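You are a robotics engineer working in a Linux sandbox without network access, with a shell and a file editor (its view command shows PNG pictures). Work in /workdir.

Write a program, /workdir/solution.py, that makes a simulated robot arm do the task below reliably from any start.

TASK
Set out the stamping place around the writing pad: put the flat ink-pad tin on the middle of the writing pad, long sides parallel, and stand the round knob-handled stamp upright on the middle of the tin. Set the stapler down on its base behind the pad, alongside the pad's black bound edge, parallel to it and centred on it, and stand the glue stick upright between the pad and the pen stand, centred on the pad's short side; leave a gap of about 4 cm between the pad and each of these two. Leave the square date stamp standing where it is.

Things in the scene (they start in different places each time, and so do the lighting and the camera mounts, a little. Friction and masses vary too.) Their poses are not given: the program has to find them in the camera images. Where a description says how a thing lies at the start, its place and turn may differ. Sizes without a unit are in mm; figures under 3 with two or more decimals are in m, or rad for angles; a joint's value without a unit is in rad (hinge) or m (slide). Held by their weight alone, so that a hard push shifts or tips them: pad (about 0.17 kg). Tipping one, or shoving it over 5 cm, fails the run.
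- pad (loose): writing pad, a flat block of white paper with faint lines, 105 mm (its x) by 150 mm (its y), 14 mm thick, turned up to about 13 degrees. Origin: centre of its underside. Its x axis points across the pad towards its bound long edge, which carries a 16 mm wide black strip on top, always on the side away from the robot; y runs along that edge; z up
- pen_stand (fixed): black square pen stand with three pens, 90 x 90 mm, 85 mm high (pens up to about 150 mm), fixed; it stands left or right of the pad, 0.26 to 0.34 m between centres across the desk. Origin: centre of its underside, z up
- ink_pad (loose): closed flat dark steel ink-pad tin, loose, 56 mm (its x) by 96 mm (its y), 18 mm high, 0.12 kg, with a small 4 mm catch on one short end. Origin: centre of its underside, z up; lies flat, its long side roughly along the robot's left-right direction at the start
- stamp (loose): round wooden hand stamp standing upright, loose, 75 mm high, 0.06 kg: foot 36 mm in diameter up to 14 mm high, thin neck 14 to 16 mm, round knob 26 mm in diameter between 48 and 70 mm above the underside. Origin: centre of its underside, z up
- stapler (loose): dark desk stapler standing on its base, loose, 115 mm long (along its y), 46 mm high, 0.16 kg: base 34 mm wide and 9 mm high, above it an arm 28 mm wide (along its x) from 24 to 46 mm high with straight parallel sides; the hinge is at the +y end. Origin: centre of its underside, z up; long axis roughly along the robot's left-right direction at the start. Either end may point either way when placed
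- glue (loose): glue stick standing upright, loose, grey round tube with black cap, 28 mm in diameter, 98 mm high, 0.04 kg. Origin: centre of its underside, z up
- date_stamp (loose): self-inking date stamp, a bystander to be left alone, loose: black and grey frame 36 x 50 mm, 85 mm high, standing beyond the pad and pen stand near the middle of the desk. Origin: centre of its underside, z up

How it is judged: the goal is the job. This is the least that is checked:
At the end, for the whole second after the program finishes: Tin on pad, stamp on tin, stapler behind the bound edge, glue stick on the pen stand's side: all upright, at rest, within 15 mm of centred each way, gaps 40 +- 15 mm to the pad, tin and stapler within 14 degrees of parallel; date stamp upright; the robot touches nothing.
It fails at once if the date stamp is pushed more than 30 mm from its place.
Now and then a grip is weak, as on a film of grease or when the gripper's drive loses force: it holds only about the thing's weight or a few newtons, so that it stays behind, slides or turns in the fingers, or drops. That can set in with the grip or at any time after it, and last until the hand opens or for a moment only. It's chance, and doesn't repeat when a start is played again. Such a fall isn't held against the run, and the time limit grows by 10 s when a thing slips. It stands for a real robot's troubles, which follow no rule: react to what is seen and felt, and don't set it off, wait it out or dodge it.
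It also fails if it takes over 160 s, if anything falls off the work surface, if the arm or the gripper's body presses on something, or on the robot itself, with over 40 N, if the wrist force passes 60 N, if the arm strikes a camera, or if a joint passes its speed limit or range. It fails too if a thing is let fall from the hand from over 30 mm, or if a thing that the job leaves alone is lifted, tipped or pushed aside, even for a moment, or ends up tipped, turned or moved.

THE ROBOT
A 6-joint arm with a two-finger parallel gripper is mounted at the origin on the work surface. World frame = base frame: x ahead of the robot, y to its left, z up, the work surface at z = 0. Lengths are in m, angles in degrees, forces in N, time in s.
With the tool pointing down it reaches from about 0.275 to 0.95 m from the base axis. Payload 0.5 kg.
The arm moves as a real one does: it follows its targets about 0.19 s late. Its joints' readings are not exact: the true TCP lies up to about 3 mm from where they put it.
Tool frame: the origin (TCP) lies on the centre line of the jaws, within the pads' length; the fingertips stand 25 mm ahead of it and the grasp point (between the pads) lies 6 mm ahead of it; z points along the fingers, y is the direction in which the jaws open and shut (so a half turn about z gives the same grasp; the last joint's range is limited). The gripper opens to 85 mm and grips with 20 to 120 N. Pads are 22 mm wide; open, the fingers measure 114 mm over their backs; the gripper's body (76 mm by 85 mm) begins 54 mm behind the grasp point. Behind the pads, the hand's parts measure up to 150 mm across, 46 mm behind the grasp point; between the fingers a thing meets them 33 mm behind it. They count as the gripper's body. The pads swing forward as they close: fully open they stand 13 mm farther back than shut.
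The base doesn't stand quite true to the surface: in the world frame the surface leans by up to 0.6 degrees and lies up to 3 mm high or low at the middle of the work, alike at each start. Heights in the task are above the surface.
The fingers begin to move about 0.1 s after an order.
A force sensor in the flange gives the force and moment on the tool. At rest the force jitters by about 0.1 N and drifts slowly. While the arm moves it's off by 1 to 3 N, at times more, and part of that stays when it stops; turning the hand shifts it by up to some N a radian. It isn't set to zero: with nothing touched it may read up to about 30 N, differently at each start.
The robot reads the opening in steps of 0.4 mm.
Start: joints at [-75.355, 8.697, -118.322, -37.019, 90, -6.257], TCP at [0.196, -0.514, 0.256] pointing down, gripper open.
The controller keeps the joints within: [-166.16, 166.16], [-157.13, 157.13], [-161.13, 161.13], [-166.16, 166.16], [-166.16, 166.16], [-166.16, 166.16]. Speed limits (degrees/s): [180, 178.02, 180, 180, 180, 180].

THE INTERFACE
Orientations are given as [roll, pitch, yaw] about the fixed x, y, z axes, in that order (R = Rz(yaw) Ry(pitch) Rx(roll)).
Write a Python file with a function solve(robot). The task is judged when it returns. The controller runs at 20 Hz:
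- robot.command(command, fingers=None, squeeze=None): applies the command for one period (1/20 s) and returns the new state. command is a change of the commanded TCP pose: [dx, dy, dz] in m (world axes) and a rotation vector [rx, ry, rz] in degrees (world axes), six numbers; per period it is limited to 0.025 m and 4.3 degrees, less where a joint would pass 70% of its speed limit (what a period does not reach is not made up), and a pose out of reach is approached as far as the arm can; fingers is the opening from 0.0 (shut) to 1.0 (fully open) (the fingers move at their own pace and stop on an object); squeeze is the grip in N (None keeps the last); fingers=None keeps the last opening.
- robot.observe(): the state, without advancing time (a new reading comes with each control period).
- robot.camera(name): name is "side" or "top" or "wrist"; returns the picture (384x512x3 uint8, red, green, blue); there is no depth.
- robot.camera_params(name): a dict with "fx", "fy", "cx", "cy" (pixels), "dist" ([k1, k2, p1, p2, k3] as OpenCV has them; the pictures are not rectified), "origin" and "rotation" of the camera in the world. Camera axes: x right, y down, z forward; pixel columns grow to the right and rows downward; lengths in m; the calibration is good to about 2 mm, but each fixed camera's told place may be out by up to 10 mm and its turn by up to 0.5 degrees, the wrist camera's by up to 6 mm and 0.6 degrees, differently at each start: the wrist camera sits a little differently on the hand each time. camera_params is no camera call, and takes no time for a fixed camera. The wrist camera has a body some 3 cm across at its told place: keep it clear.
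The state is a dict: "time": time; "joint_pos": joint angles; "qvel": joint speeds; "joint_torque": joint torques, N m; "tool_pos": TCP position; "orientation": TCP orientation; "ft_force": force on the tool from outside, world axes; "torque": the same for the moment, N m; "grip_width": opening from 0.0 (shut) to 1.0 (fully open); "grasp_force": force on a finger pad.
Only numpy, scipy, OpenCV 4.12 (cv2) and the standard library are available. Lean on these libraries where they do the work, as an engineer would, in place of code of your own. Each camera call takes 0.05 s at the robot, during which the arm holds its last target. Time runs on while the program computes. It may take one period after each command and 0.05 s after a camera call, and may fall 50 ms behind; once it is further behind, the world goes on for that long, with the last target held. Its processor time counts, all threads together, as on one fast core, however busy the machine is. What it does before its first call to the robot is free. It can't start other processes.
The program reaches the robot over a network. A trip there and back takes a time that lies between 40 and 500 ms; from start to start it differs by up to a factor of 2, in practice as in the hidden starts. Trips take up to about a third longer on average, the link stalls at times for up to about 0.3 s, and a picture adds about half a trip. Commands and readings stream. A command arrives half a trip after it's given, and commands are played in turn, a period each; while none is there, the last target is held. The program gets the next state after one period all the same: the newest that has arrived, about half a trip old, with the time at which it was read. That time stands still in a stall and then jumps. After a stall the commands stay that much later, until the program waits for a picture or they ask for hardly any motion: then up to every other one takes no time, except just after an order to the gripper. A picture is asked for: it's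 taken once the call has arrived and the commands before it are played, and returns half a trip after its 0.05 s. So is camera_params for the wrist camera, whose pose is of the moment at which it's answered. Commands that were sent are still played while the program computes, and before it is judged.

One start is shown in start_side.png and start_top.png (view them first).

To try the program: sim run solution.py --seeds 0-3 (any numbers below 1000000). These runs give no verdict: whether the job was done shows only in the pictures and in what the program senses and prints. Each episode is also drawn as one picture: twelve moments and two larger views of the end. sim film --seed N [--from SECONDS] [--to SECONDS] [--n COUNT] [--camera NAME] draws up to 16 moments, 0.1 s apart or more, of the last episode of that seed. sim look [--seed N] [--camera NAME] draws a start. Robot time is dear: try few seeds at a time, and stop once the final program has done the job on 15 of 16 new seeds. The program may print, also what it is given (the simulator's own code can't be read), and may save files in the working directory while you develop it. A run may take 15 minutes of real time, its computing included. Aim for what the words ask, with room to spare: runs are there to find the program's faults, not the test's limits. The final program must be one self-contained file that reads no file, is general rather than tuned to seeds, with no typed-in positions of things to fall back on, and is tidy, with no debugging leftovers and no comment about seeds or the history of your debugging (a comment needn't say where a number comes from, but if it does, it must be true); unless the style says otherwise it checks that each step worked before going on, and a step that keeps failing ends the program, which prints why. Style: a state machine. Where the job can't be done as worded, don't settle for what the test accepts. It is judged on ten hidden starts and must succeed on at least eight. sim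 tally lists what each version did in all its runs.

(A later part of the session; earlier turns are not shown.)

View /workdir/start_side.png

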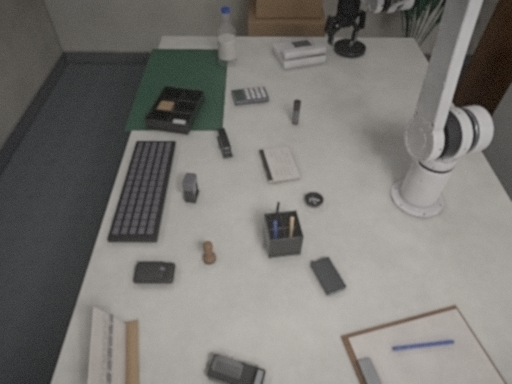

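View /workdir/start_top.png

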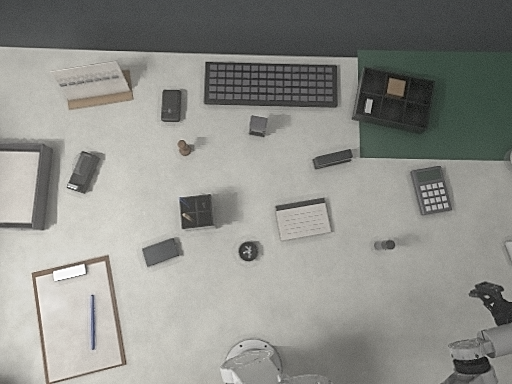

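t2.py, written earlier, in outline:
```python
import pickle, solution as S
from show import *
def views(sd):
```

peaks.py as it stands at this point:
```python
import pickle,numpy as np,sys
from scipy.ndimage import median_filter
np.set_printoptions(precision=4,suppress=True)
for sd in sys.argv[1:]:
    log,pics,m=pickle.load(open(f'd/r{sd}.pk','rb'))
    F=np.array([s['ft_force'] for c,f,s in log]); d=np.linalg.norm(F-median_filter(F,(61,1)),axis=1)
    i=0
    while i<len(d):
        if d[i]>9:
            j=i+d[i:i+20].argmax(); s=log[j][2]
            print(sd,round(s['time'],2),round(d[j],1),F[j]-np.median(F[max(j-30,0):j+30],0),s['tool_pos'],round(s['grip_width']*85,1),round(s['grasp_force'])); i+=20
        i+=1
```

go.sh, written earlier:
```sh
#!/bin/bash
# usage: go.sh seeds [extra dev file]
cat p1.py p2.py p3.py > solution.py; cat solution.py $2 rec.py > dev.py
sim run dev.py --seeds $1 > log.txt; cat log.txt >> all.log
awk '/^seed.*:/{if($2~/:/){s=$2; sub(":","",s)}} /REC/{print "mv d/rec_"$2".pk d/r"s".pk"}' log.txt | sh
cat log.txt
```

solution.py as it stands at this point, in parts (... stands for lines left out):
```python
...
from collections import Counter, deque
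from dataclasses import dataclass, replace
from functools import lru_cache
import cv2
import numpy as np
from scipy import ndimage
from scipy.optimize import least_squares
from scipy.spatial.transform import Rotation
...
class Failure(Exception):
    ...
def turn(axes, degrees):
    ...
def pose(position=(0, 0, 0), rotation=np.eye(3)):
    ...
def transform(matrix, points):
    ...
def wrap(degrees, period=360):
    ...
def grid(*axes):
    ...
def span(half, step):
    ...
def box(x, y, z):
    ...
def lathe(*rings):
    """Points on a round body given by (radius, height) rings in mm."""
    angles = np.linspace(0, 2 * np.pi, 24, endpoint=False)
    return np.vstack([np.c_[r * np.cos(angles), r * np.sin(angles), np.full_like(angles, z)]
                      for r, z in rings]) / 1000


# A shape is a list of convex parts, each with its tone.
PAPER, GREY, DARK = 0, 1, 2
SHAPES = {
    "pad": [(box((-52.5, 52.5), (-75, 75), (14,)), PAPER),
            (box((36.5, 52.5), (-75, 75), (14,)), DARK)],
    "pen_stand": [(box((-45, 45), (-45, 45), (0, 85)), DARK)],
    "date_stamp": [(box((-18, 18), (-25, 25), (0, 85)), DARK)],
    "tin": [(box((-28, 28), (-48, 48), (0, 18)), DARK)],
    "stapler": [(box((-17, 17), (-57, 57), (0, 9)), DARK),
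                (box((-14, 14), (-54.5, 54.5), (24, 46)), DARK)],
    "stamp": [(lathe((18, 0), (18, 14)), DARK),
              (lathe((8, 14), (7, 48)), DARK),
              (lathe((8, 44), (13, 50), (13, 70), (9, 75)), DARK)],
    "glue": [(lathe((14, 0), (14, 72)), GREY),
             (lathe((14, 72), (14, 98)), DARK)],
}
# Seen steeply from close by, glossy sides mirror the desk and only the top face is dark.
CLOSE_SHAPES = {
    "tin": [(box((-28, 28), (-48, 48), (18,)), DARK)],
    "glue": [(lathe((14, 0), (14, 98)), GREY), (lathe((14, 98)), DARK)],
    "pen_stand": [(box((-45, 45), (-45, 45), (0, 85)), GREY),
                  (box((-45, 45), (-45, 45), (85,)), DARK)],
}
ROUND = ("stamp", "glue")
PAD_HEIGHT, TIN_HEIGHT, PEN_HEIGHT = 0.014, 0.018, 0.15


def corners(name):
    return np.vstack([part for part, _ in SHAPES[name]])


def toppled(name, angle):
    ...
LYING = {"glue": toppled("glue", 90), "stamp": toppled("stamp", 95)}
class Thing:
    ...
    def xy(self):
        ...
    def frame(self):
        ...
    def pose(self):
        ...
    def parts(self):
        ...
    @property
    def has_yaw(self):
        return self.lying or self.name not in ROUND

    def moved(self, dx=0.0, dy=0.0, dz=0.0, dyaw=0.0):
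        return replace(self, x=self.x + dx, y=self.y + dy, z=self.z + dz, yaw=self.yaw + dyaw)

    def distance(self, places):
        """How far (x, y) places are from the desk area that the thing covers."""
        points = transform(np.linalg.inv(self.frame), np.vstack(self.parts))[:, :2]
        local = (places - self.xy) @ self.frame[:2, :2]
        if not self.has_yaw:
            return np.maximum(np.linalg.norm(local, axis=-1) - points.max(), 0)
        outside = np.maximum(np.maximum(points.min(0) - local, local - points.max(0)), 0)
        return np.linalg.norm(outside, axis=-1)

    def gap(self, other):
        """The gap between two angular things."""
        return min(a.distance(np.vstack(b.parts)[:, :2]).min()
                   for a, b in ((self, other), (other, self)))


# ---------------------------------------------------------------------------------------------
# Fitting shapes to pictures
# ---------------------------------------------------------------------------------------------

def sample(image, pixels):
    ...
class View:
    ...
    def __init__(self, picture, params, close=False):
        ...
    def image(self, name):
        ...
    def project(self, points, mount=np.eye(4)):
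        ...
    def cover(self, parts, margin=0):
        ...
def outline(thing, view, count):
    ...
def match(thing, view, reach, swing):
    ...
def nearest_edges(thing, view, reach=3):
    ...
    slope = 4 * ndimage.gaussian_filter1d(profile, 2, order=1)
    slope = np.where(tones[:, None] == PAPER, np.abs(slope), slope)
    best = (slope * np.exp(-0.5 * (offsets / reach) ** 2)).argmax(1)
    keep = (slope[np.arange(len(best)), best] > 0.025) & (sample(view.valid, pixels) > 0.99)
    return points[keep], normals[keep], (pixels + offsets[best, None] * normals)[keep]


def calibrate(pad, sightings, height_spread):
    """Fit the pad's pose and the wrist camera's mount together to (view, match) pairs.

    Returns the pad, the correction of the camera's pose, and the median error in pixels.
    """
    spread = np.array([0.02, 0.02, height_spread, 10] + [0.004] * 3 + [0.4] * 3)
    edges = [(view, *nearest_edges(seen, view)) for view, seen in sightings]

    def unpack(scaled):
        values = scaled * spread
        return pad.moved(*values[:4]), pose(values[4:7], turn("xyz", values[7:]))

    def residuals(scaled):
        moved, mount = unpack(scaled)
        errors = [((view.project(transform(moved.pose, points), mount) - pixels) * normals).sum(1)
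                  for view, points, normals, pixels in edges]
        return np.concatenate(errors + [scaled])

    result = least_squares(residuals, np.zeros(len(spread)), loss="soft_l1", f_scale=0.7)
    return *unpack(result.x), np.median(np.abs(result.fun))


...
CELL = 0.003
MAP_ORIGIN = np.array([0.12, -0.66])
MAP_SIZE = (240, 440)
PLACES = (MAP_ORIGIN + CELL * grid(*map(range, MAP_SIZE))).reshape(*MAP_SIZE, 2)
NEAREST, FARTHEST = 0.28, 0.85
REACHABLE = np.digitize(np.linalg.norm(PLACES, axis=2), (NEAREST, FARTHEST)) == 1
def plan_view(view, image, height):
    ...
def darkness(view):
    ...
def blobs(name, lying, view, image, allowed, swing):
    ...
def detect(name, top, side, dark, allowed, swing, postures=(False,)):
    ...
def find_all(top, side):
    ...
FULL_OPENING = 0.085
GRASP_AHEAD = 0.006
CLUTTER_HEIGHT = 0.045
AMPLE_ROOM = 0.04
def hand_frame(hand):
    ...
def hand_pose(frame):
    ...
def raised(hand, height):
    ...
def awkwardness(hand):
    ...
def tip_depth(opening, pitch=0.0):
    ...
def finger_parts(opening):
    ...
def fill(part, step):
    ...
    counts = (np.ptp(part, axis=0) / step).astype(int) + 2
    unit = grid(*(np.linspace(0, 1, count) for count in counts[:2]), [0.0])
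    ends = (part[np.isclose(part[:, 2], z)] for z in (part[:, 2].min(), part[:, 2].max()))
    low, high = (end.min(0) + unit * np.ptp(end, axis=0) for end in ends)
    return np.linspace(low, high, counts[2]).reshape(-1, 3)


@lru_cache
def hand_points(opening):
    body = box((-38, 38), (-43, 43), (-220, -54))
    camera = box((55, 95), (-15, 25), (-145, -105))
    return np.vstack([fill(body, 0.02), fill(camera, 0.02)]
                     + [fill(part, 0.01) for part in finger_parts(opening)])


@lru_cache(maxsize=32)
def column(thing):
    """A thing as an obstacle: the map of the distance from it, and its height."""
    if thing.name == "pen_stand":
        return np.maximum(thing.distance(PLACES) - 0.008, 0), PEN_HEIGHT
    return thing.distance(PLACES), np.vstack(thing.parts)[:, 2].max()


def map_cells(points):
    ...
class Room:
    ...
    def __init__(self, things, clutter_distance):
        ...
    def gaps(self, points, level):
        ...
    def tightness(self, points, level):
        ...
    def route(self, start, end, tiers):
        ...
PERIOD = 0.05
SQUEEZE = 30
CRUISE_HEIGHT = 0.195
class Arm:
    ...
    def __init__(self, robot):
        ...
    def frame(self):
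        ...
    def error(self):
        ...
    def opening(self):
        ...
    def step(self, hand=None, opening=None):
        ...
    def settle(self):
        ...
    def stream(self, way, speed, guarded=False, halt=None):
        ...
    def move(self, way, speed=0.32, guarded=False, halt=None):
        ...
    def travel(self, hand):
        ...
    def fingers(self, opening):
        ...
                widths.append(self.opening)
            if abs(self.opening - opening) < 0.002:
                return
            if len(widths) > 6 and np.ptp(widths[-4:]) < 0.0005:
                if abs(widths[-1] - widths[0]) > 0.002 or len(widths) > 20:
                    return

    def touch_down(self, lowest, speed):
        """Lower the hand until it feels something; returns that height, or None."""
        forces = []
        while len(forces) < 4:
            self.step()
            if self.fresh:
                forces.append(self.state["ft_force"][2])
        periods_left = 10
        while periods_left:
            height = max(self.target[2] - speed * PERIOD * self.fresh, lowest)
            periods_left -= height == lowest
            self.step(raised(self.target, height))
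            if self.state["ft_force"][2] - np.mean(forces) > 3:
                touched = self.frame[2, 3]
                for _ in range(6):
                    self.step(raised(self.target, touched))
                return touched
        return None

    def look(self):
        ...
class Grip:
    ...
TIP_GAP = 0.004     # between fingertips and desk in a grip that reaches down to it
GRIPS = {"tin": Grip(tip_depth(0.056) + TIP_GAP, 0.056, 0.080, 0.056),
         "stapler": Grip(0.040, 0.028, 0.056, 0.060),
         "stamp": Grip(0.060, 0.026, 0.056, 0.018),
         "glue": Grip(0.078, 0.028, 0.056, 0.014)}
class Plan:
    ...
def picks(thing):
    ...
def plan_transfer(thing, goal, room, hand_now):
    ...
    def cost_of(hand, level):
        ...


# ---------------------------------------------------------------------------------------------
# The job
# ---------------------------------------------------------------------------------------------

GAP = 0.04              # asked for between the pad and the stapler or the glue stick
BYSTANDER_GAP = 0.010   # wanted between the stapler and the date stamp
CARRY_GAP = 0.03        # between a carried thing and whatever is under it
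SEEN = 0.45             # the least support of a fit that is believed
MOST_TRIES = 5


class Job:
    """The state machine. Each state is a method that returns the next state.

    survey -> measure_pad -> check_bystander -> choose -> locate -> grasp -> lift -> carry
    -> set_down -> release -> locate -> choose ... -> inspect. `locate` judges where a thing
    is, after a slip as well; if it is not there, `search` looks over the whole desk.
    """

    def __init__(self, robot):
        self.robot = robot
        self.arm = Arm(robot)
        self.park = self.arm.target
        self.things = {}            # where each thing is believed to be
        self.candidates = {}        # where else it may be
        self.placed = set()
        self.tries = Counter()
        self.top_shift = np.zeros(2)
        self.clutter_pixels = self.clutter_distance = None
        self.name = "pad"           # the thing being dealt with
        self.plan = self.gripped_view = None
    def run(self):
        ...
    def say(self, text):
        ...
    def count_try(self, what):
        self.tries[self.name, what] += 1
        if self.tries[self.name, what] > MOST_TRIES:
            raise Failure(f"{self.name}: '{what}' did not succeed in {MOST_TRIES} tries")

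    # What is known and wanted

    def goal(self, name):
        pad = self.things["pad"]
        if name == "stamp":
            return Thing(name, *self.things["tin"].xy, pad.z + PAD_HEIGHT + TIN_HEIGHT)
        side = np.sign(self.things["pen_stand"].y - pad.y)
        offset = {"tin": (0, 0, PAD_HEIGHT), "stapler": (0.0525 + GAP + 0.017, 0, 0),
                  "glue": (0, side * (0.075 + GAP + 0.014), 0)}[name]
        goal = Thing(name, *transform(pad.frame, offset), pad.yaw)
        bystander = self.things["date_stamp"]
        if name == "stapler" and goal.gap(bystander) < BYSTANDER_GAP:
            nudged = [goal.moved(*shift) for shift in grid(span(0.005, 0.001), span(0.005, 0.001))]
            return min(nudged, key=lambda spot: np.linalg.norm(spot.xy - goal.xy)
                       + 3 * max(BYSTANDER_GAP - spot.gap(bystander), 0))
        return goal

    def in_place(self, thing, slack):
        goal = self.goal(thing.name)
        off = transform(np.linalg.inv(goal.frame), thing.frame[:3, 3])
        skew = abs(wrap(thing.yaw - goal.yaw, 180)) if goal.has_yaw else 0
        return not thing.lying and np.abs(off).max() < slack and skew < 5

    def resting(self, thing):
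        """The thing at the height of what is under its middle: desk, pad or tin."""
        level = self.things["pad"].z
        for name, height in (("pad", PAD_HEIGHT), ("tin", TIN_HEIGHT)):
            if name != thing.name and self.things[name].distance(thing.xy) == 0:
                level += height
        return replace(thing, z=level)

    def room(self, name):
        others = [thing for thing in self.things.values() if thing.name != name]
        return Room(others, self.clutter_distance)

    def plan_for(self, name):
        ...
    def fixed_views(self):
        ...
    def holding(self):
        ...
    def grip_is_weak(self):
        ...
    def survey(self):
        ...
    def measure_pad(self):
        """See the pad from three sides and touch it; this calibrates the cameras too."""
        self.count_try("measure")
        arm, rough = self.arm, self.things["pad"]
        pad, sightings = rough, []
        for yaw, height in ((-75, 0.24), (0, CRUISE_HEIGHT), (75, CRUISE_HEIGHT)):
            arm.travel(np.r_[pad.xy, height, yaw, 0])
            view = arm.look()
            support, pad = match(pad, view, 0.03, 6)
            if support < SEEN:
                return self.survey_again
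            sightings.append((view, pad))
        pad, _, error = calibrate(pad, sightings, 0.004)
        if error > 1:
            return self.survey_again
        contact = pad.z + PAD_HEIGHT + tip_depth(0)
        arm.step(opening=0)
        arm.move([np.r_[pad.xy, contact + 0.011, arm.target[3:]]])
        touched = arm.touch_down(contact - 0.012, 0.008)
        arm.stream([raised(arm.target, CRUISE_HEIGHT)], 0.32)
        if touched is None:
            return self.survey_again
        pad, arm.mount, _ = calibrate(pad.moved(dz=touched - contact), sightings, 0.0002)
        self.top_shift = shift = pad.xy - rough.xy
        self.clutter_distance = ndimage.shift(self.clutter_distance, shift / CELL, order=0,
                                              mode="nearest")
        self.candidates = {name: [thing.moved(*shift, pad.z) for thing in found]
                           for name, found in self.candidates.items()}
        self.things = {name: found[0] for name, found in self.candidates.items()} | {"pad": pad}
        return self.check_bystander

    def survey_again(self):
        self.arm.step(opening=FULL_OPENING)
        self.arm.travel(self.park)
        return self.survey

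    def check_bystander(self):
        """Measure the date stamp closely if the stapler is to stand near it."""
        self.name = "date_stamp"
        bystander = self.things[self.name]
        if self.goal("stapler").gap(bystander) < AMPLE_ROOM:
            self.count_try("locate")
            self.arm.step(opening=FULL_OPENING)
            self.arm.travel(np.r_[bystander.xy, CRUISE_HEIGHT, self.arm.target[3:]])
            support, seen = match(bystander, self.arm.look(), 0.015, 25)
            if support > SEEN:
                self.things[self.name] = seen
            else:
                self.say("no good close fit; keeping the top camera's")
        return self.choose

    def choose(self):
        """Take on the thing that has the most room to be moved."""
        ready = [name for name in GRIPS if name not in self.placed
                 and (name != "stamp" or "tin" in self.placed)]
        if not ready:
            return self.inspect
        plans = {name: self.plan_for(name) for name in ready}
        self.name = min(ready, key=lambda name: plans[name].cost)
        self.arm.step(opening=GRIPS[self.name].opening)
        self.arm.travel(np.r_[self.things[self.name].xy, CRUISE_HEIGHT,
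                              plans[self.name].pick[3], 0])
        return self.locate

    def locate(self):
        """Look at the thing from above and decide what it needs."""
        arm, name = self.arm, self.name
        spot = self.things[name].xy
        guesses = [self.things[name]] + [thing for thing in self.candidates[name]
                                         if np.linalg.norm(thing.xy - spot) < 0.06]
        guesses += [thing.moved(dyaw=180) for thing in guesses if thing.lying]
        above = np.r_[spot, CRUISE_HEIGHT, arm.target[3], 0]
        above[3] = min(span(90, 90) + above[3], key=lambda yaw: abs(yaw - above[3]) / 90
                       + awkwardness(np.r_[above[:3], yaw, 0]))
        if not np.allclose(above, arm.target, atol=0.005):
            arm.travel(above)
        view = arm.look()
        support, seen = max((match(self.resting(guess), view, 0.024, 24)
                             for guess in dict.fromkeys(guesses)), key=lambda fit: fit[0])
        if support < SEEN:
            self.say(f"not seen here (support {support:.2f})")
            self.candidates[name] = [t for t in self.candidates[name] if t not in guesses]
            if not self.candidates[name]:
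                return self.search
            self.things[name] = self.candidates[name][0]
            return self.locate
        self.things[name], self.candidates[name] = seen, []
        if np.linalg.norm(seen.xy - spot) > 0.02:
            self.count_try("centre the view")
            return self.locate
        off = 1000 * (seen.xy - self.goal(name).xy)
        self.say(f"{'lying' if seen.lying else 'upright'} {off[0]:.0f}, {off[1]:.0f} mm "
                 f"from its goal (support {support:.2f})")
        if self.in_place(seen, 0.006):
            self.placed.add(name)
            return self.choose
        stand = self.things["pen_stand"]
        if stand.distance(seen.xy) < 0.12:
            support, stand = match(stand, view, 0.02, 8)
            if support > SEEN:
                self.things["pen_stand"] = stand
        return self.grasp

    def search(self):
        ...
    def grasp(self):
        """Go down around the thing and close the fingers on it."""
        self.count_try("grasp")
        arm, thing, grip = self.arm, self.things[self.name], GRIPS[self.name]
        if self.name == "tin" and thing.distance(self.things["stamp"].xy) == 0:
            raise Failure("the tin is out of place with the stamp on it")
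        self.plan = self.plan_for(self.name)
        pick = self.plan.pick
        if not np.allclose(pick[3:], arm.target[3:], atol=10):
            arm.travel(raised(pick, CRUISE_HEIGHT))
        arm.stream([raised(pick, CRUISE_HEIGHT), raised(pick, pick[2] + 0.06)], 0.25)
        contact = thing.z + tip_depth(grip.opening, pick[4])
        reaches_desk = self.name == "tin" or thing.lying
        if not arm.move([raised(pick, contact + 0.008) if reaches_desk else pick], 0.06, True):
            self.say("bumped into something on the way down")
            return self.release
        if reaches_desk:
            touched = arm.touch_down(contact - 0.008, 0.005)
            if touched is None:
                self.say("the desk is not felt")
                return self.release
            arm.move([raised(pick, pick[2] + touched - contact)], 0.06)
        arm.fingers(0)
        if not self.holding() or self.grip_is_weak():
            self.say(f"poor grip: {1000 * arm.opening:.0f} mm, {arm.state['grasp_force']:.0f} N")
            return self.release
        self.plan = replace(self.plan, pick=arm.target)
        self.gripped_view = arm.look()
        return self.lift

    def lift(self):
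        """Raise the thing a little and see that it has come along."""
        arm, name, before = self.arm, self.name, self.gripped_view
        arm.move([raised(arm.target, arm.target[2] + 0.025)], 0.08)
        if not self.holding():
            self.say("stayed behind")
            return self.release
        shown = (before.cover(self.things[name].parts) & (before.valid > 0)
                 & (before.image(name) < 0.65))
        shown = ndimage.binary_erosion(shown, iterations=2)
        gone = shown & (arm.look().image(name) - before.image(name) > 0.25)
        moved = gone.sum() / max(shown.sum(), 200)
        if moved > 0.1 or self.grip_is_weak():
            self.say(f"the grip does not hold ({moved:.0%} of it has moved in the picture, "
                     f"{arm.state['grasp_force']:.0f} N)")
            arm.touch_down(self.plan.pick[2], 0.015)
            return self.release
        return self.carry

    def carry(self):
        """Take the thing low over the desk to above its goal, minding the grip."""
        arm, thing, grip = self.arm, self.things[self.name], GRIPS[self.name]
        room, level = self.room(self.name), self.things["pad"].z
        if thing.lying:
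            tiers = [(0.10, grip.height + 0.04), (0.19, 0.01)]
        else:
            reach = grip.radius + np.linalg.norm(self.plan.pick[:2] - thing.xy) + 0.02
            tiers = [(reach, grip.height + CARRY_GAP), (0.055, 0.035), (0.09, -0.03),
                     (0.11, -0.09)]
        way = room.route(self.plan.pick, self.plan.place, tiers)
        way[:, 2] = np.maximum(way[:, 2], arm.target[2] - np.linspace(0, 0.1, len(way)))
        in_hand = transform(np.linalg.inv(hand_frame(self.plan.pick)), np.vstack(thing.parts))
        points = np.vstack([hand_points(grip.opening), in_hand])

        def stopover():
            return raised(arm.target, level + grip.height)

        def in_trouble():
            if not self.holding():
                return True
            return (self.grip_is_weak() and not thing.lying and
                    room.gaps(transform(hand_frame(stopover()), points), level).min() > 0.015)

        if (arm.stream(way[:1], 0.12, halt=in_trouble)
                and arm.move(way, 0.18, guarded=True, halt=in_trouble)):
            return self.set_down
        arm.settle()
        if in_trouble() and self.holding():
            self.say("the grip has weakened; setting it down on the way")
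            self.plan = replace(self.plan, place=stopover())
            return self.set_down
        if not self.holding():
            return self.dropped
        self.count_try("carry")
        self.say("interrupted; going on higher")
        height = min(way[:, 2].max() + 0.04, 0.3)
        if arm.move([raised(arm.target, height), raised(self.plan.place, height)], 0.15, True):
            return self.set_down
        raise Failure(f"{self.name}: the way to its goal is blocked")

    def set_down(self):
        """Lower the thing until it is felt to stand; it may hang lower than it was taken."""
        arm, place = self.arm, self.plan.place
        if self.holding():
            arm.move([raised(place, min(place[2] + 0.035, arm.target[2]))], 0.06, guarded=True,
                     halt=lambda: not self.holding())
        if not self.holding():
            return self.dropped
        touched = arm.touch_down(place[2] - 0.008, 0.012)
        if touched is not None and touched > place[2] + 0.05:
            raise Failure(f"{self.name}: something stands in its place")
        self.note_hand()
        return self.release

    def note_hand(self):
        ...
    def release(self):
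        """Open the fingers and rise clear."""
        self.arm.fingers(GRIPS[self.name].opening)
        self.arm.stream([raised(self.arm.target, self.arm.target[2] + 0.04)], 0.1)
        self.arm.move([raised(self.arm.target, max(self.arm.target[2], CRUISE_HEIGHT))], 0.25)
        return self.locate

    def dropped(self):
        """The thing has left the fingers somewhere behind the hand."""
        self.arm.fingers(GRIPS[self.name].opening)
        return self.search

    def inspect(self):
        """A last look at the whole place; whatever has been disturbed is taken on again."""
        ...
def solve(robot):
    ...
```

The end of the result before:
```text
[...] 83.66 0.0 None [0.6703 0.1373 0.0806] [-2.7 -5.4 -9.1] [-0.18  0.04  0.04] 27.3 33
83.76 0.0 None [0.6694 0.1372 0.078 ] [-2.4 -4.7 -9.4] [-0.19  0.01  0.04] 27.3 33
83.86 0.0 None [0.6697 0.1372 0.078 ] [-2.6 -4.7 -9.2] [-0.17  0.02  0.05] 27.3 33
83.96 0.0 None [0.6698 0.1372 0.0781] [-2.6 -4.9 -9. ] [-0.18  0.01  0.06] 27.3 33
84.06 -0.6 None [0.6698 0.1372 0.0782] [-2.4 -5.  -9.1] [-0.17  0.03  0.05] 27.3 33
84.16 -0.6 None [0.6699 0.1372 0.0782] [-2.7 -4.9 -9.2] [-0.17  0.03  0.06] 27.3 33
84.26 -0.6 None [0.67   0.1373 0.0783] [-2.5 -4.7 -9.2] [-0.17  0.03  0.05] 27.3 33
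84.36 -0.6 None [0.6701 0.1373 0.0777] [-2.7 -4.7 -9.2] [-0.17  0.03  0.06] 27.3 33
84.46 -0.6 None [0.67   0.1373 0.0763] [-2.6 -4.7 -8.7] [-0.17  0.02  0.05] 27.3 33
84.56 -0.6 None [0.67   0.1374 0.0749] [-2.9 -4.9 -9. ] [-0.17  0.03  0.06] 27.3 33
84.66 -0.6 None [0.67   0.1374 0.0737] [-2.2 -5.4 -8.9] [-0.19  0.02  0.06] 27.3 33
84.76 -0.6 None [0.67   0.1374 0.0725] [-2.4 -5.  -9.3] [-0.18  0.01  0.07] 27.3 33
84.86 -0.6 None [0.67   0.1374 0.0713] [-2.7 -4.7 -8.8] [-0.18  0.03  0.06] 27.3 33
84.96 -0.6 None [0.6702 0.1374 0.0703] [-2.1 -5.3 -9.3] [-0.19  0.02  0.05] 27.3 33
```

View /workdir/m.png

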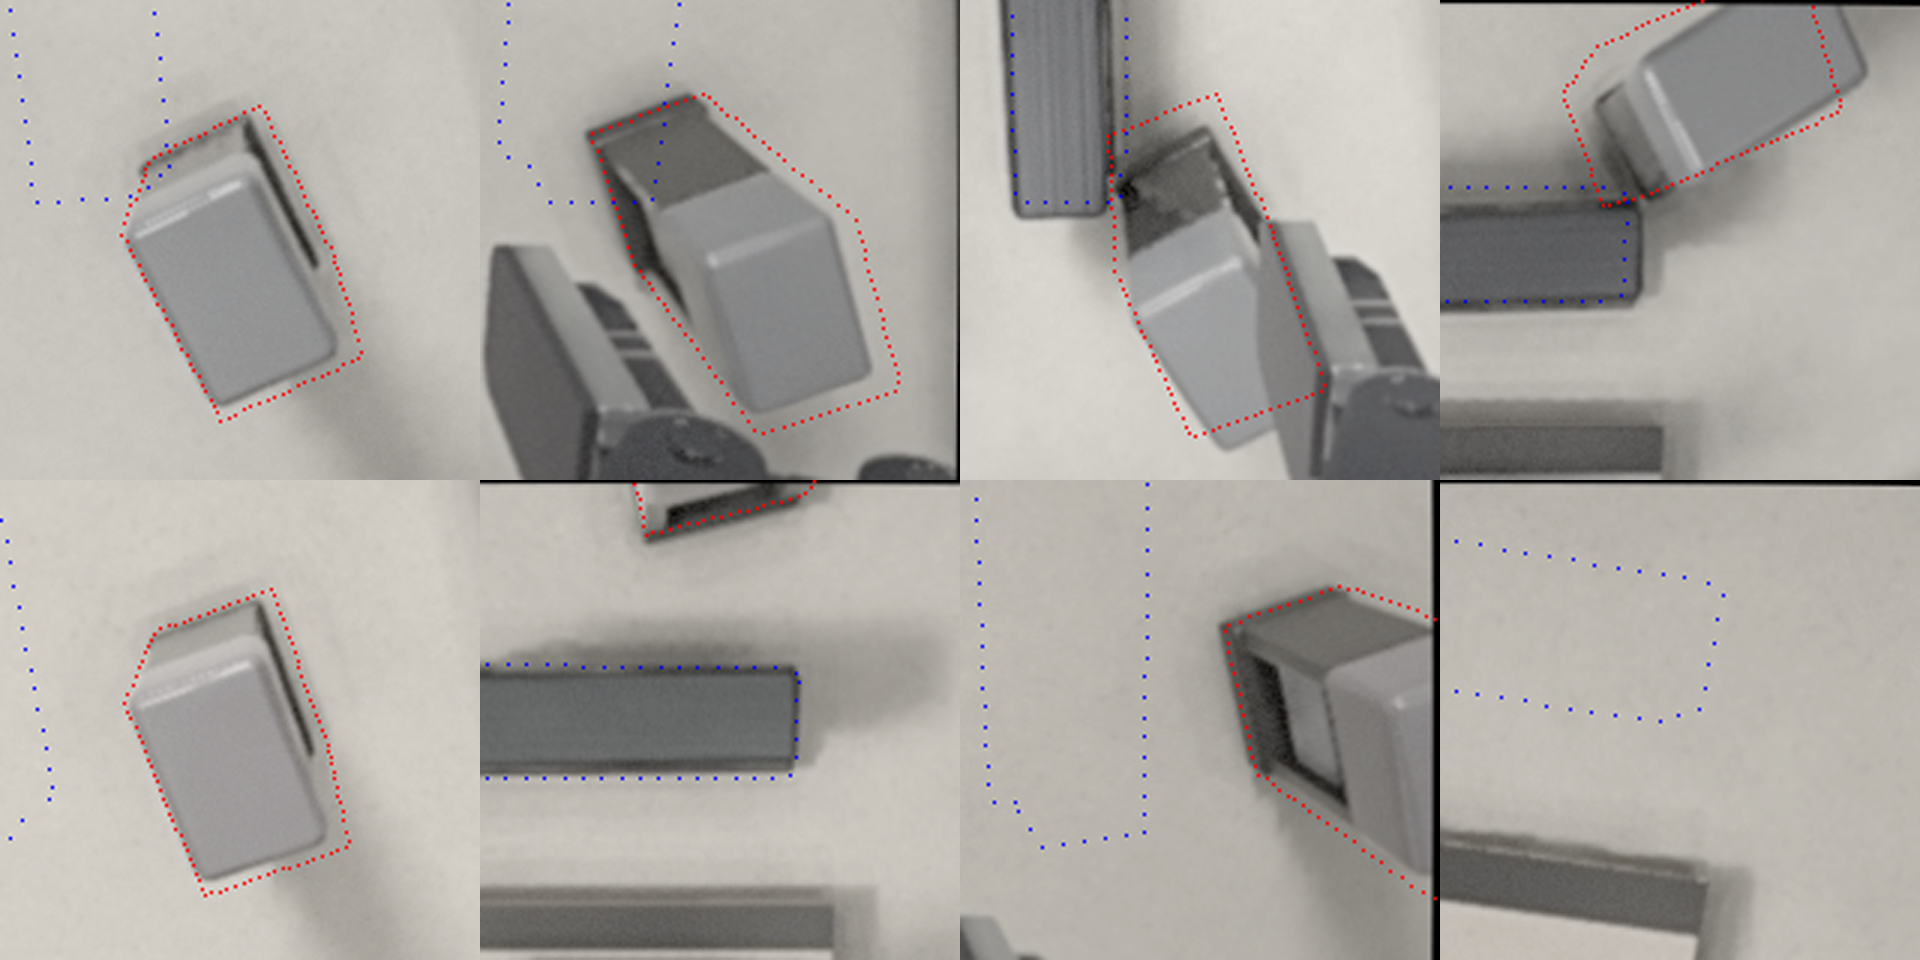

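```bash
cd /workdir; cat > t3.py <<'E'
from t2 import *
def model(p): return [(box((-p[0],p[0]),(-p[1],p[1]),(0,5)),DARK),(box((-p[2],p[2]),(-p[3],p[3]),(5,p[4])),DARK)]
for sd,idx,th in ((0,(2,3,4,5,9,13,17),Thing('q',0.687,0.0425,-0.0026,10.8)),(10,(2,3,4,5),Thing('q',0.693,0.009,-0.0022,5))):
    V,marks=views(sd); vs=[V[i] for i in idx]
    p=np.array([18,25,15,22,85,0,0,0.])
    for reach in (5,4,3,2):
        S.SHAPES['q']=model(p); W=lambda p:th.moved(p[5]/1e3,p[6]/1e3,0,p[7])
        M=[nearest_edges(W(p),v,reach) for v in vs]; p0=p.copy()
        def sc(P,p):
            b=(P[:,2]<0.00501)&((abs(P[:,0])>p0[2]/1e3+1e-5)|(abs(P[:,1])>p0[3]/1e3+1e-5))
            return P*np.where(b[:,None],[p[0]/p0[0],p[1]/p0[1],1],p[2:5]/p0[2:5])
        f=lambda p:np.concatenate([((v.project(transform(W(p).pose,sc(P,p)))-E)*N).sum(1) for v,(P,N,E) in zip(vs,M)])
        p=least_squares(f,p,loss='soft_l1',f_scale=.4).x
    print(p,W(p))
I=[]
for sd in (0,10):
    V,marks=views(sd)
    st=Thing(**[m for m in marks if m[2]['name']=='pen_stand'][-1][2]); print(st)
    for i,v in enumerate(V):
        c=v.project(st.frame[:3,3]+[0,0,.11])
        if i>1 and 20<c[0]<490 and -20<c[1]<400 or i<2:
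            im=(255*(v.rgb/255)**.6).astype(np.uint8)
            for h,col in ((45,(255,0,0)),(30,(0,255,0))):
              for z in ((85,) if h==45 else (150,)):
                q=v.project(transform(st.frame,box((-h,h),(-h,h),(z,))))[[0,1,3,2]]
                cv2.polylines(im,[np.int32(np.rint(q))],True,col,1)
            if i<2:
                c=c.astype(int); im=cv2.resize(im[c[1]-36:c[1]+36,c[0]-48:c[0]+48],(512,384),interpolation=cv2.INTER_CUBIC)
            cv2.putText(im,f'{sd} {i}',(4,14),0,0.45,(0,0,255),1); I.append(im)
mont(I,4)
E
python3 t3.py
```

View /workdir/m.png

```text
[17.5 24.6 15.8 23.  83.1  0.2  0.9  0.7] Thing(name='q', x=np.float64(0.6872140697382155), y=np.float64(0.04342215164332432), z=-0.0026, yaw=np.float64(11.479326119149205), lying=False)
[17.3 23.6 15.1 23.5 85.7 -0.5  0.1  0.2] Thing(name='q', x=np.float64(0.6924911565896786), y=np.float64(0.009130504401575094), z=-0.0022, yaw=np.float64(5.15453972141503), lying=False)
Thing(name='pen_stand', x=np.float64(0.5686781875372477), y=np.float64(-0.13474553365444394), z=np.float64(-0.0026199950873444897), yaw=np.float64(11.286166165938724), lying=False)
Thing(name='pen_stand', x=np.float64(0.4905287270004067), y=np.float64(-0.24048747305536608), z=np.float64(-0.0022451127453807385), yaw=np.float64(17.928701653622067), lying=False)
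```

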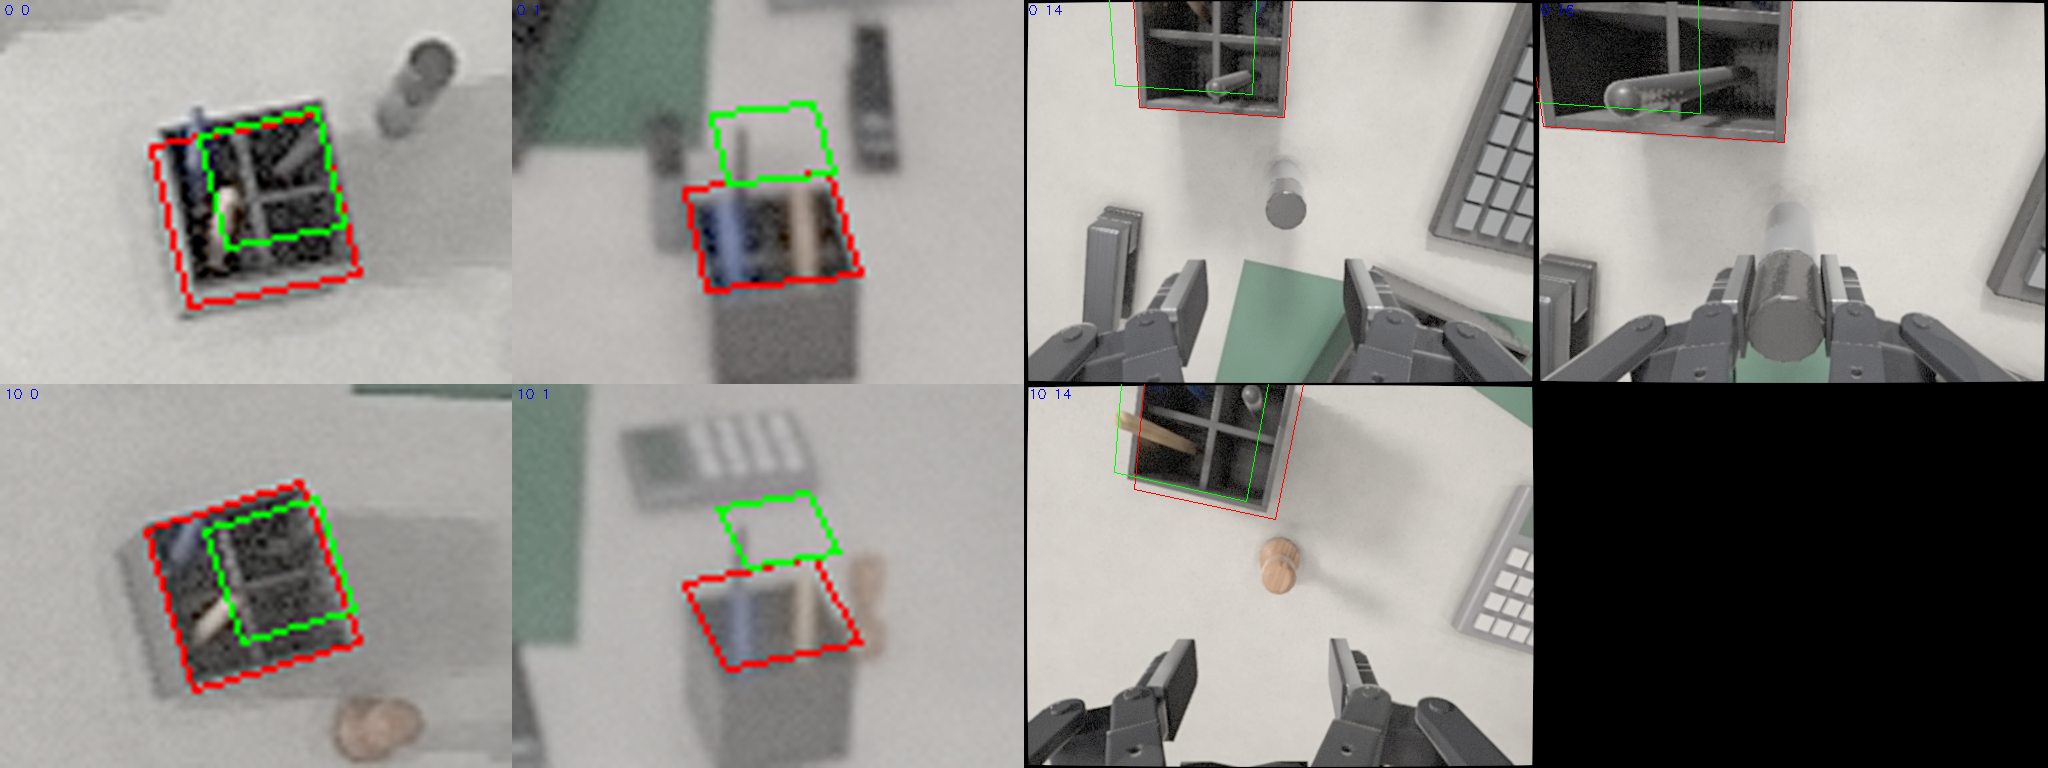

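```bash
cd /workdir; python3 - <<'E'
s=open('solution.py').read()
s=s.replace('''    "date_stamp": [(box((-18, 18), (-25, 25), (0, 85)), DARK)],
''','''    "pens": [(box((-38, 38), (-38, 38), (0, 150)), DARK)],
    "date_stamp": [(box((-18, 18), (-25, 25), (0, 5)), DARK),
                   (box((-15.5, 15.5), (-23, 23), (5, 85)), GREY)],
''')
s=s.replace("box((-17, 17), (-57, 57), (0, 9))","box((-17, 17), (-56.5, 56.5), (0, 9))").replace("(-54.5, 54.5)","(-53, 53)")
s=s.replace('''    "pen_stand": [(box((-45, 45), (-45, 45), (0, 85)), GREY),
                  (box((-45, 45), (-45, 45), (85,)), DARK)],
''','''    "pen_stand": [(box((-45, 45), (-45, 45), (85,)), DARK)],
    "date_stamp": [(box((-17.5, 17.5), (-24.5, 24.5), (0, 5)), GREY),
                   (box((-15.5, 15.5), (-23, 23), (5, 84)), GREY)],
''')
s=s.replace("(box((-15.5, 15.5), (-23, 23), (5, 85)), GREY)]","(box((-15.5, 15.5), (-23, 23), (5, 85)), DARK)]")
open('solution.py','w').write(s)
E
cat > t3.py <<'E'
from t2 import *
for sd,idx,th in ((0,(2,3,4,5,9,13,17),Thing('date_stamp',0.6872,0.0434,-0.0026,11.4)),(10,(2,3,4,5,9,13),Thing('date_stamp',0.6925,0.0091,-0.0022,5.1))):
    V,marks=views(sd)
    for i in idx:
        s,t=match(th.moved(.005,-.004,0,5),V[i],0.015,25); print(sd,i,V[i].project(th.frame[:3,3]),round(s,2),1e3*(t.xy-th.xy),round(t.yaw-th.yaw,1))
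    m=[m for m in marks if m[2]['name']=='pen_stand'][-1]; print(m[3],m[2]); print(match(Thing(**m[2]),V[m[0]],0.02,8))
    for m in marks:
        if m[2]['name']=='stapler': t0=Thing(**m[2]); s,t=match(t0,V[m[0]],0.02,8); print('stapler',m[0],round(m[3],2),round(s,2),1e3*(t.xy-t0.xy))
E
python3 t3.py
```

```text
0 2 [157.   32.5] 0.69 [-0.9 -0.2] -1.3
0 3 [381.5  16.7] 0.55 [-0.4  0.3] 0.8
0 4 [418.5 233.8] 0.87 [0.2 0.3] -0.2
0 5 [258.9 169.9] 0.81 [-0.4 -1.9] 0.8
0 9 [409.1 244.2] 0.87 [0.2 0.8] -0.2
0 13 [411.5 238.8] 0.85 [0.2 0.8] -0.2
0 17 [429.7 185. ] 0.8 [-1.4  0.8] -1.2
0.6716969819467427 {'name': 'pen_stand', 'x': np.float64(0.5686781875372477), 'y': np.float64(-0.13474553365444394), 'z': np.float64(-0.0026199950873444897), 'yaw': np.float64(11.286166165938724), 'lying': False}
(np.float64(0.6758523577877041), Thing(name='pen_stand', x=np.float64(0.5686781875372477), y=np.float64(-0.13474553365444394), z=np.float64(-0.0026199950873444897), yaw=np.float64(11.61379482700835), lying=False))
stapler 18 0.72 0.77 [ 0.4 -2.9]
stapler 21 0.67 0.74 [-0.7 -2.9]
stapler 22 0.7 0.75 [ 0.  -0.4]
10 2 [82.  57.9] 0.86 [-2.5 -0.8] -1.2
10 3 [328.3 -50.7] 0.0 [-13.2 -22.2] -26.1
10 4 [461.1 185.3] 0.76 [0.2 1.4] -0.2
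10 5 [252.2 167.6] 0.83 [ 0.2 -1.3] 0.8
10 9 [463.5  29.4] 0.44 [-0.9  0.8] 0.8
10 13 [451.2 205.6] 0.85 [0.7 0.8] 0.9
0.3903777920398741 {'name': 'pen_stand', 'x': np.float64(0.4905287270004067), 'y': np.float64(-0.24048747305536608), 'z': np.float64(-0.0022451127453807385), 'yaw': np.float64(17.928701653622067), 'lying': False}
(np.float64(0.4860403384856326), Thing(name='pen_stand', x=np.float64(0.48981444128612095), y=np.float64(-0.2383446159125089), z=np.float64(-0.0022451127453807385), yaw=np.float64(15.584338177249165), lying=False))
stapler 18 0.71 0.74 [ 0.7 -2.9]
stapler 21 0.69 0.74 [-1.1 -3.2]
stapler 22 0.68 0.74 [0. 0.]
```

```bash
cd /workdir; python3 - <<'E'
s=open('solution.py').read()
def rep(a,b,n=1):
    global s
    assert s.count(a)>=1,a
    s=s.replace(a,b)
def between(a,b,new):
    global s
    i=s.index(a); j=s.index(b,i); s=s[:i]+new+s[j:]
between("    def gap(self, other):","\n\n# ----",'''    def gap(self, other):
        """The gap between this thing and another whose base is a box."""
        base = fill(SHAPES[other.name][0][0], 0.004)
        return self.distance(transform(other.pose, base)[:, :2]).min()
''')
i=s.index("def fill("); j=s.index("@lru_cache\ndef hand_points"); fill=s[i:j]; s=s[:i]+s[j:]
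rep("# A shape is a list",fill+"# A shape is a list")
rep("PAD_HEIGHT, TIN_HEIGHT, PEN_HEIGHT = 0.014, 0.018, 0.15","PAD_HEIGHT, TIN_HEIGHT = 0.014, 0.018")
rep('''    if thing.name == "pen_stand":
        return np.maximum(thing.distance(PLACES) - 0.008, 0), PEN_HEIGHT
''','')
rep('''        return Room(others, self.clutter_distance)''','''        pens = replace(self.things["pen_stand"], name="pens")
        return Room(others + [pens], self.clutter_distance)''')
between("def calibrate(","\n\n# ----",'''def refine(thing, sightings, height_spread=0.0, free_mount=False):
    """Least-squares fit of a thing's pose to (view, match) pairs, and of the camera's mount.

    Returns the thing, the correction of the camera's pose, and the median error in pixels.
    """
    spread = np.r_[0.02, 0.02, height_spread, 10 * thing.has_yaw,
                   free_mount * np.repeat([0.004, 0.4], 3)]
    edges = [(view, *nearest_edges(seen, view)) for view, seen in sightings]

    def unpack(scaled):
        values = scaled * spread
        return thing.moved(*values[:4]), pose(values[4:7], turn("xyz", values[7:]))

    def residuals(scaled):
        moved, mount = unpack(scaled)
        errors = [((view.project(transform(moved.pose, points), mount) - pixels) * normals).sum(1)
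                  for view, points, normals, pixels in edges]
        return np.concatenate(errors + [scaled])

    result = least_squares(residuals, np.zeros(len(spread)), loss="soft_l1", f_scale=0.7)
    return *unpack(result.x), np.median(np.abs(result.fun))
''')
rep("calibrate(pad, sightings, 0.004)","refine(pad, sightings, 0.004, free_mount=True)")
rep("calibrate(pad.moved(dz=touched - contact), sightings, 0.0002)","refine(pad.moved(dz=touched - contact), sightings, free_mount=True)")
between("    def touch_down(","        forces = []",'''    def touch_down(self, expected, beyond=0.008):
        """Lower the hand until it feels something; returns that height, or None.

        It slows down near the height at which contact is expected and gives up below it.
        """
''')
rep('''        periods_left = 10
        while periods_left:
''','''        lowest, periods_left = expected - beyond, 10
        while periods_left:
            speed = 0.013 if self.target[2] > expected + 0.007 else 0.006
''')
rep("arm.touch_down(contact - 0.012, 0.008)","arm.touch_down(contact, 0.012)")
rep("arm.touch_down(contact - 0.008, 0.005)","arm.touch_down(contact)")
rep("arm.touch_down(self.plan.pick[2], 0.015)","arm.touch_down(self.plan.pick[2], 0.001)")
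rep("arm.touch_down(place[2] - 0.008, 0.012)","arm.touch_down(place[2])")
rep('''arm.target[2]))], 0.06, guarded=True,''','''arm.target[2]))], 0.05, guarded=True,''')
between("    def goal(self, name):","    def resting(",'''    def asked(self, name):
        """Where the task wants a thing."""
        pad = self.things["pad"]
        if name == "stamp":
            return Thing(name, *self.things["tin"].xy, pad.z + PAD_HEIGHT + TIN_HEIGHT)
        side = np.sign(self.things["pen_stand"].y - pad.y)
        offset = {"tin": (0, 0, PAD_HEIGHT), "stapler": (0.0525 + GAP + 0.017, 0, 0),
                  "glue": (0, side * (0.075 + GAP + 0.014), 0)}[name]
        return Thing(name, *transform(pad.frame, offset), pad.yaw)

    def goal(self, name):
        """Where the thing is to be put: as asked, unless the date stamp is in the way."""
        asked = self.asked(name)
        return clear_of(asked, self.things["date_stamp"]) if name == "stapler" else asked

    def in_place(self, thing, slack):
        goal, asked = self.goal(thing.name), self.asked(thing.name)
        return (not thing.lying and np.abs(goal.offset(thing)).max() < slack
                and np.abs(asked.offset(thing)).max() < 0.013
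                and (not goal.has_yaw or abs(wrap(thing.yaw - goal.yaw, 180)) < 5))

''')
rep('''    def distance(self, places):''','''    def offset(self, other):
        """Where another thing is, in this one's axes."""
        return transform(np.linalg.inv(self.frame), other.frame[:3, 3])

    def distance(self, places):''')
rep('''BYSTANDER_GAP = 0.010   # wanted between the stapler and the date stamp
''','''BYSTANDER_GAP = 0.008   # wanted between the stapler and the date stamp; half of it must be
''')
rep('''MOST_TRIES = 5

''','''MOST_TRIES = 5


@lru_cache
def clear_of(stapler, bystander):
    """The stapler's pose, shifted and turned as little as keeps it off the date stamp."""
    if stapler.gap(bystander) >= BYSTANDER_GAP:
        return stapler
    options = []
    for across, along, skew in grid(span(0.010, 0.002), span(0.008, 0.002), span(6, 3)):
        if abs(across) + 0.001 * abs(skew) < 0.0135:
            spot = stapler.moved(*stapler.frame[:2, :2] @ [across, along], dyaw=skew)
            change = np.linalg.norm([across, 1.3 * along, 0.0012 * skew])
            options.append((change + 5 * max(BYSTANDER_GAP - spot.gap(bystander), 0), spot))
    return min(options, key=lambda option: option[0])[1]

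''')
between("    def check_bystander(self):","    def choose(",'''    def check_bystander(self):
        """Measure the date stamp closely if the stapler is to stand near it."""
        self.name = "date_stamp"
        bystander, asked = self.things[self.name], self.asked("stapler")
        if asked.gap(bystander) > 0.03:
            return self.choose
        self.count_try("measure")
        self.arm.step(opening=FULL_OPENING)
        sightings = []
        for aside in (0.1, 0):
            self.arm.travel(np.r_[bystander.xy - [aside, 0], CRUISE_HEIGHT, self.arm.target[3:]])
            view = self.arm.look()
            support, bystander = match(bystander, view, 0.015, 25)
            if support < SEEN:
                return self.check_bystander
            sightings.append((view, bystander))
        self.things[self.name] = refine(bystander, sightings)[0]
        goal = self.goal("stapler")
        if goal != asked:
            across, along, _ = 1000 * asked.offset(goal)
            self.say(f"NOT AS WORDED: it is in the stapler's way; the stapler will have a gap of "
                     f"{1000 * GAP + across:.0f} mm, be {abs(along):.0f} mm off centre and "
                     f"{abs(goal.yaw - asked.yaw):.0f} degrees off parallel")
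        return self.choose

''')
rep('''        self.things[name], self.candidates[name] = seen, []
''','''        seen = refine(seen, [(view, seen)])[0]
        self.things[name], self.candidates[name] = seen, []
''')
rep('''        self.plan = self.plan_for(self.name)
''','''        if (self.name == "stapler"
                and self.goal("stapler").gap(self.things["date_stamp"]) < BYSTANDER_GAP / 2):
            raise Failure("the date stamp stands where the stapler is to go")
        self.plan = self.plan_for(self.name)
''')
rep('''        if not self.holding() or self.grip_is_weak():
            self.say(f"poor grip: {1000 * arm.opening:.0f} mm, {arm.state['grasp_force']:.0f} N")
            return self.release
''','''        if not self.holding():
            self.say(f"missed: the fingers closed to {1000 * arm.opening:.0f} mm")
            return self.lost
        if self.grip_is_weak():
            self.say(f"weak grip: {arm.state['grasp_force']:.0f} N")
            return self.release
''')
rep("self.dropped","self.lost")
rep('''    def dropped(self):
        """The thing has left the fingers somewhere behind the hand."""''','''    def lost(self):
        """The fingers do not hold the thing, and it is not known where it is."""''')
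open('solution.py','w').write(s)
E
./go.sh 0 | grep -v -E ': (locate|grasp|lift|carry|set_down|release|choose)$';python3 peaks.py 0; ./go.sh 8 | grep -v -E ': (locate|grasp|lift|carry|set_down|release|choose)$'; python3 peaks.py 8; python3 -c "
from t2 import *
I=[]
for sd in (0,8):
  V,marks=views(sd)
  for i in (len(V)-2,len(V)-1)+((15,16) if sd==8 else (5,6)): I.append((255*(V[i].rgb/255)**.7).astype(np.uint8))
  if sd==0:
    th=Thing('date_stamp',0.6872,0.0434,-0.0026,11.4)
    for i in (len(V)-2,len(V)-1): draw(I[i-len(V)+2],th,V[i])
mont(I,4)"
```

View /workdir/m.png

```text
seed 0: ran (118.35 s, 1.89 s of it while the program computed)
  peaks (forces smoothed over 0.04 s; joint_speed as a share of its limit): {'wrist_N': 21.22, 'joint_speed': 0.38}
  printed:
       0.0 s  pad: survey
       0.0 s  pad: measure_pad
      14.4 s  pad: check_bystander
      17.2 s  date_stamp: NOT AS WORDED: it is in the stapler's way; the stapler will have a gap of 30 mm, be 8 mm off centre and 3 degrees off parallel
      19.8 s  tin: upright -196, 200 mm from its goal (support 0.72)
      37.2 s  tin: upright 2, 3 mm from its goal (support 0.73)
      39.3 s  stamp: upright 56, 186 mm from its goal (support 0.75)
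      43.7 s  stamp: the grip does not hold (0% of it has moved in the picture, 12 N)
      49.7 s  stamp: upright 57, 186 mm from its goal (support 0.78)
      63.3 s  stamp: upright 1, -0 mm from its goal (support 0.82)
      65.8 s  glue: upright 103, -238 mm from its goal (support 0.55)
      70.3 s  glue: the grip does not hold (4% of it has moved in the picture, 12 N)
      75.5 s  glue: upright 105, -238 mm from its goal (support 0.56)
      91.5 s  glue: upright 1, -0 mm from its goal (support 0.61)
      93.9 s  stapler: upright -153, -477 mm from its goal (support 0.80)
     114.2 s  stapler: upright 1, -0 mm from its goal (support 0.74)
     114.2 s  stapler: inspect
     116.6 s  pad: everything is in place
    REC 3172543
seed 0 drawn, picture: /workdir/pics/film_44_0.png
1 run
0 13.35 9.3 [-3.2669 -0.7228  8.6528] [0.5603 0.139  0.0363] 0.0 4
0 24.23 21.0 [-7.7236 -7.1333 18.2107] [0.3636 0.3393 0.0144] 80.1 9
0 34.37 10.5 [-3.1067 -0.7098 10.0175] [0.5606 0.1393 0.0375] 54.9 33
seed 8: ran (99.92 s, 1.07 s of it while the program computed)
  peaks (forces smoothed over 0.04 s; joint_speed as a share of its limit): {'wrist_N': 18.35, 'joint_speed': 0.5}
  printed:
       0.0 s  pad: survey
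       0.0 s  pad: measure_pad
      14.3 s  pad: check_bystander
      16.2 s  tin: upright -30, 246 mm from its goal (support 0.84)
      33.9 s  tin: upright 1, -0 mm from its goal (support 0.79)
      36.7 s  stamp: upright -232, -437 mm from its goal (support 0.76)
      52.8 s  stamp: upright 0, 1 mm from its goal (support 0.77)
      55.4 s  glue: upright 96, -250 mm from its goal (support 0.45)
      70.3 s  glue: upright 1, 0 mm from its goal (support 0.67)
      72.8 s  stapler: upright 16, 154 mm from its goal (support 0.88)
      77.7 s  stapler: stayed behind
      80.3 s  stapler: upright 23, 154 mm from its goal (support 0.89)
      95.6 s  stapler: upright 2, 0 mm from its goal (support 0.87)
      95.6 s  stapler: inspect
      98.2 s  pad: everything is in place
    REC 3289062
seed 8 drawn, picture: /workdir/pics/film_45_8.png
1 run
8 21.12 18.6 [-8.9298 -5.7427 15.3225] [0.5095 0.3362 0.0127] 80.1 8
8 50.46 10.2 [-3.0205  0.0198  9.7016] [0.5414 0.0899 0.095 ] 24.4 31
8 68.09 9.6 [-1.455   0.2325  9.4216] [ 0.5569 -0.0382  0.0844] 26.9 31
8 75.95 9.2 [-1.9175  0.0835  8.9731] [0.6629 0.258  0.0439] 27.3 32
8 83.4 9.6 [-1.4054 -0.6504  9.4543] [0.6701 0.2584 0.0439] 27.3 33
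```

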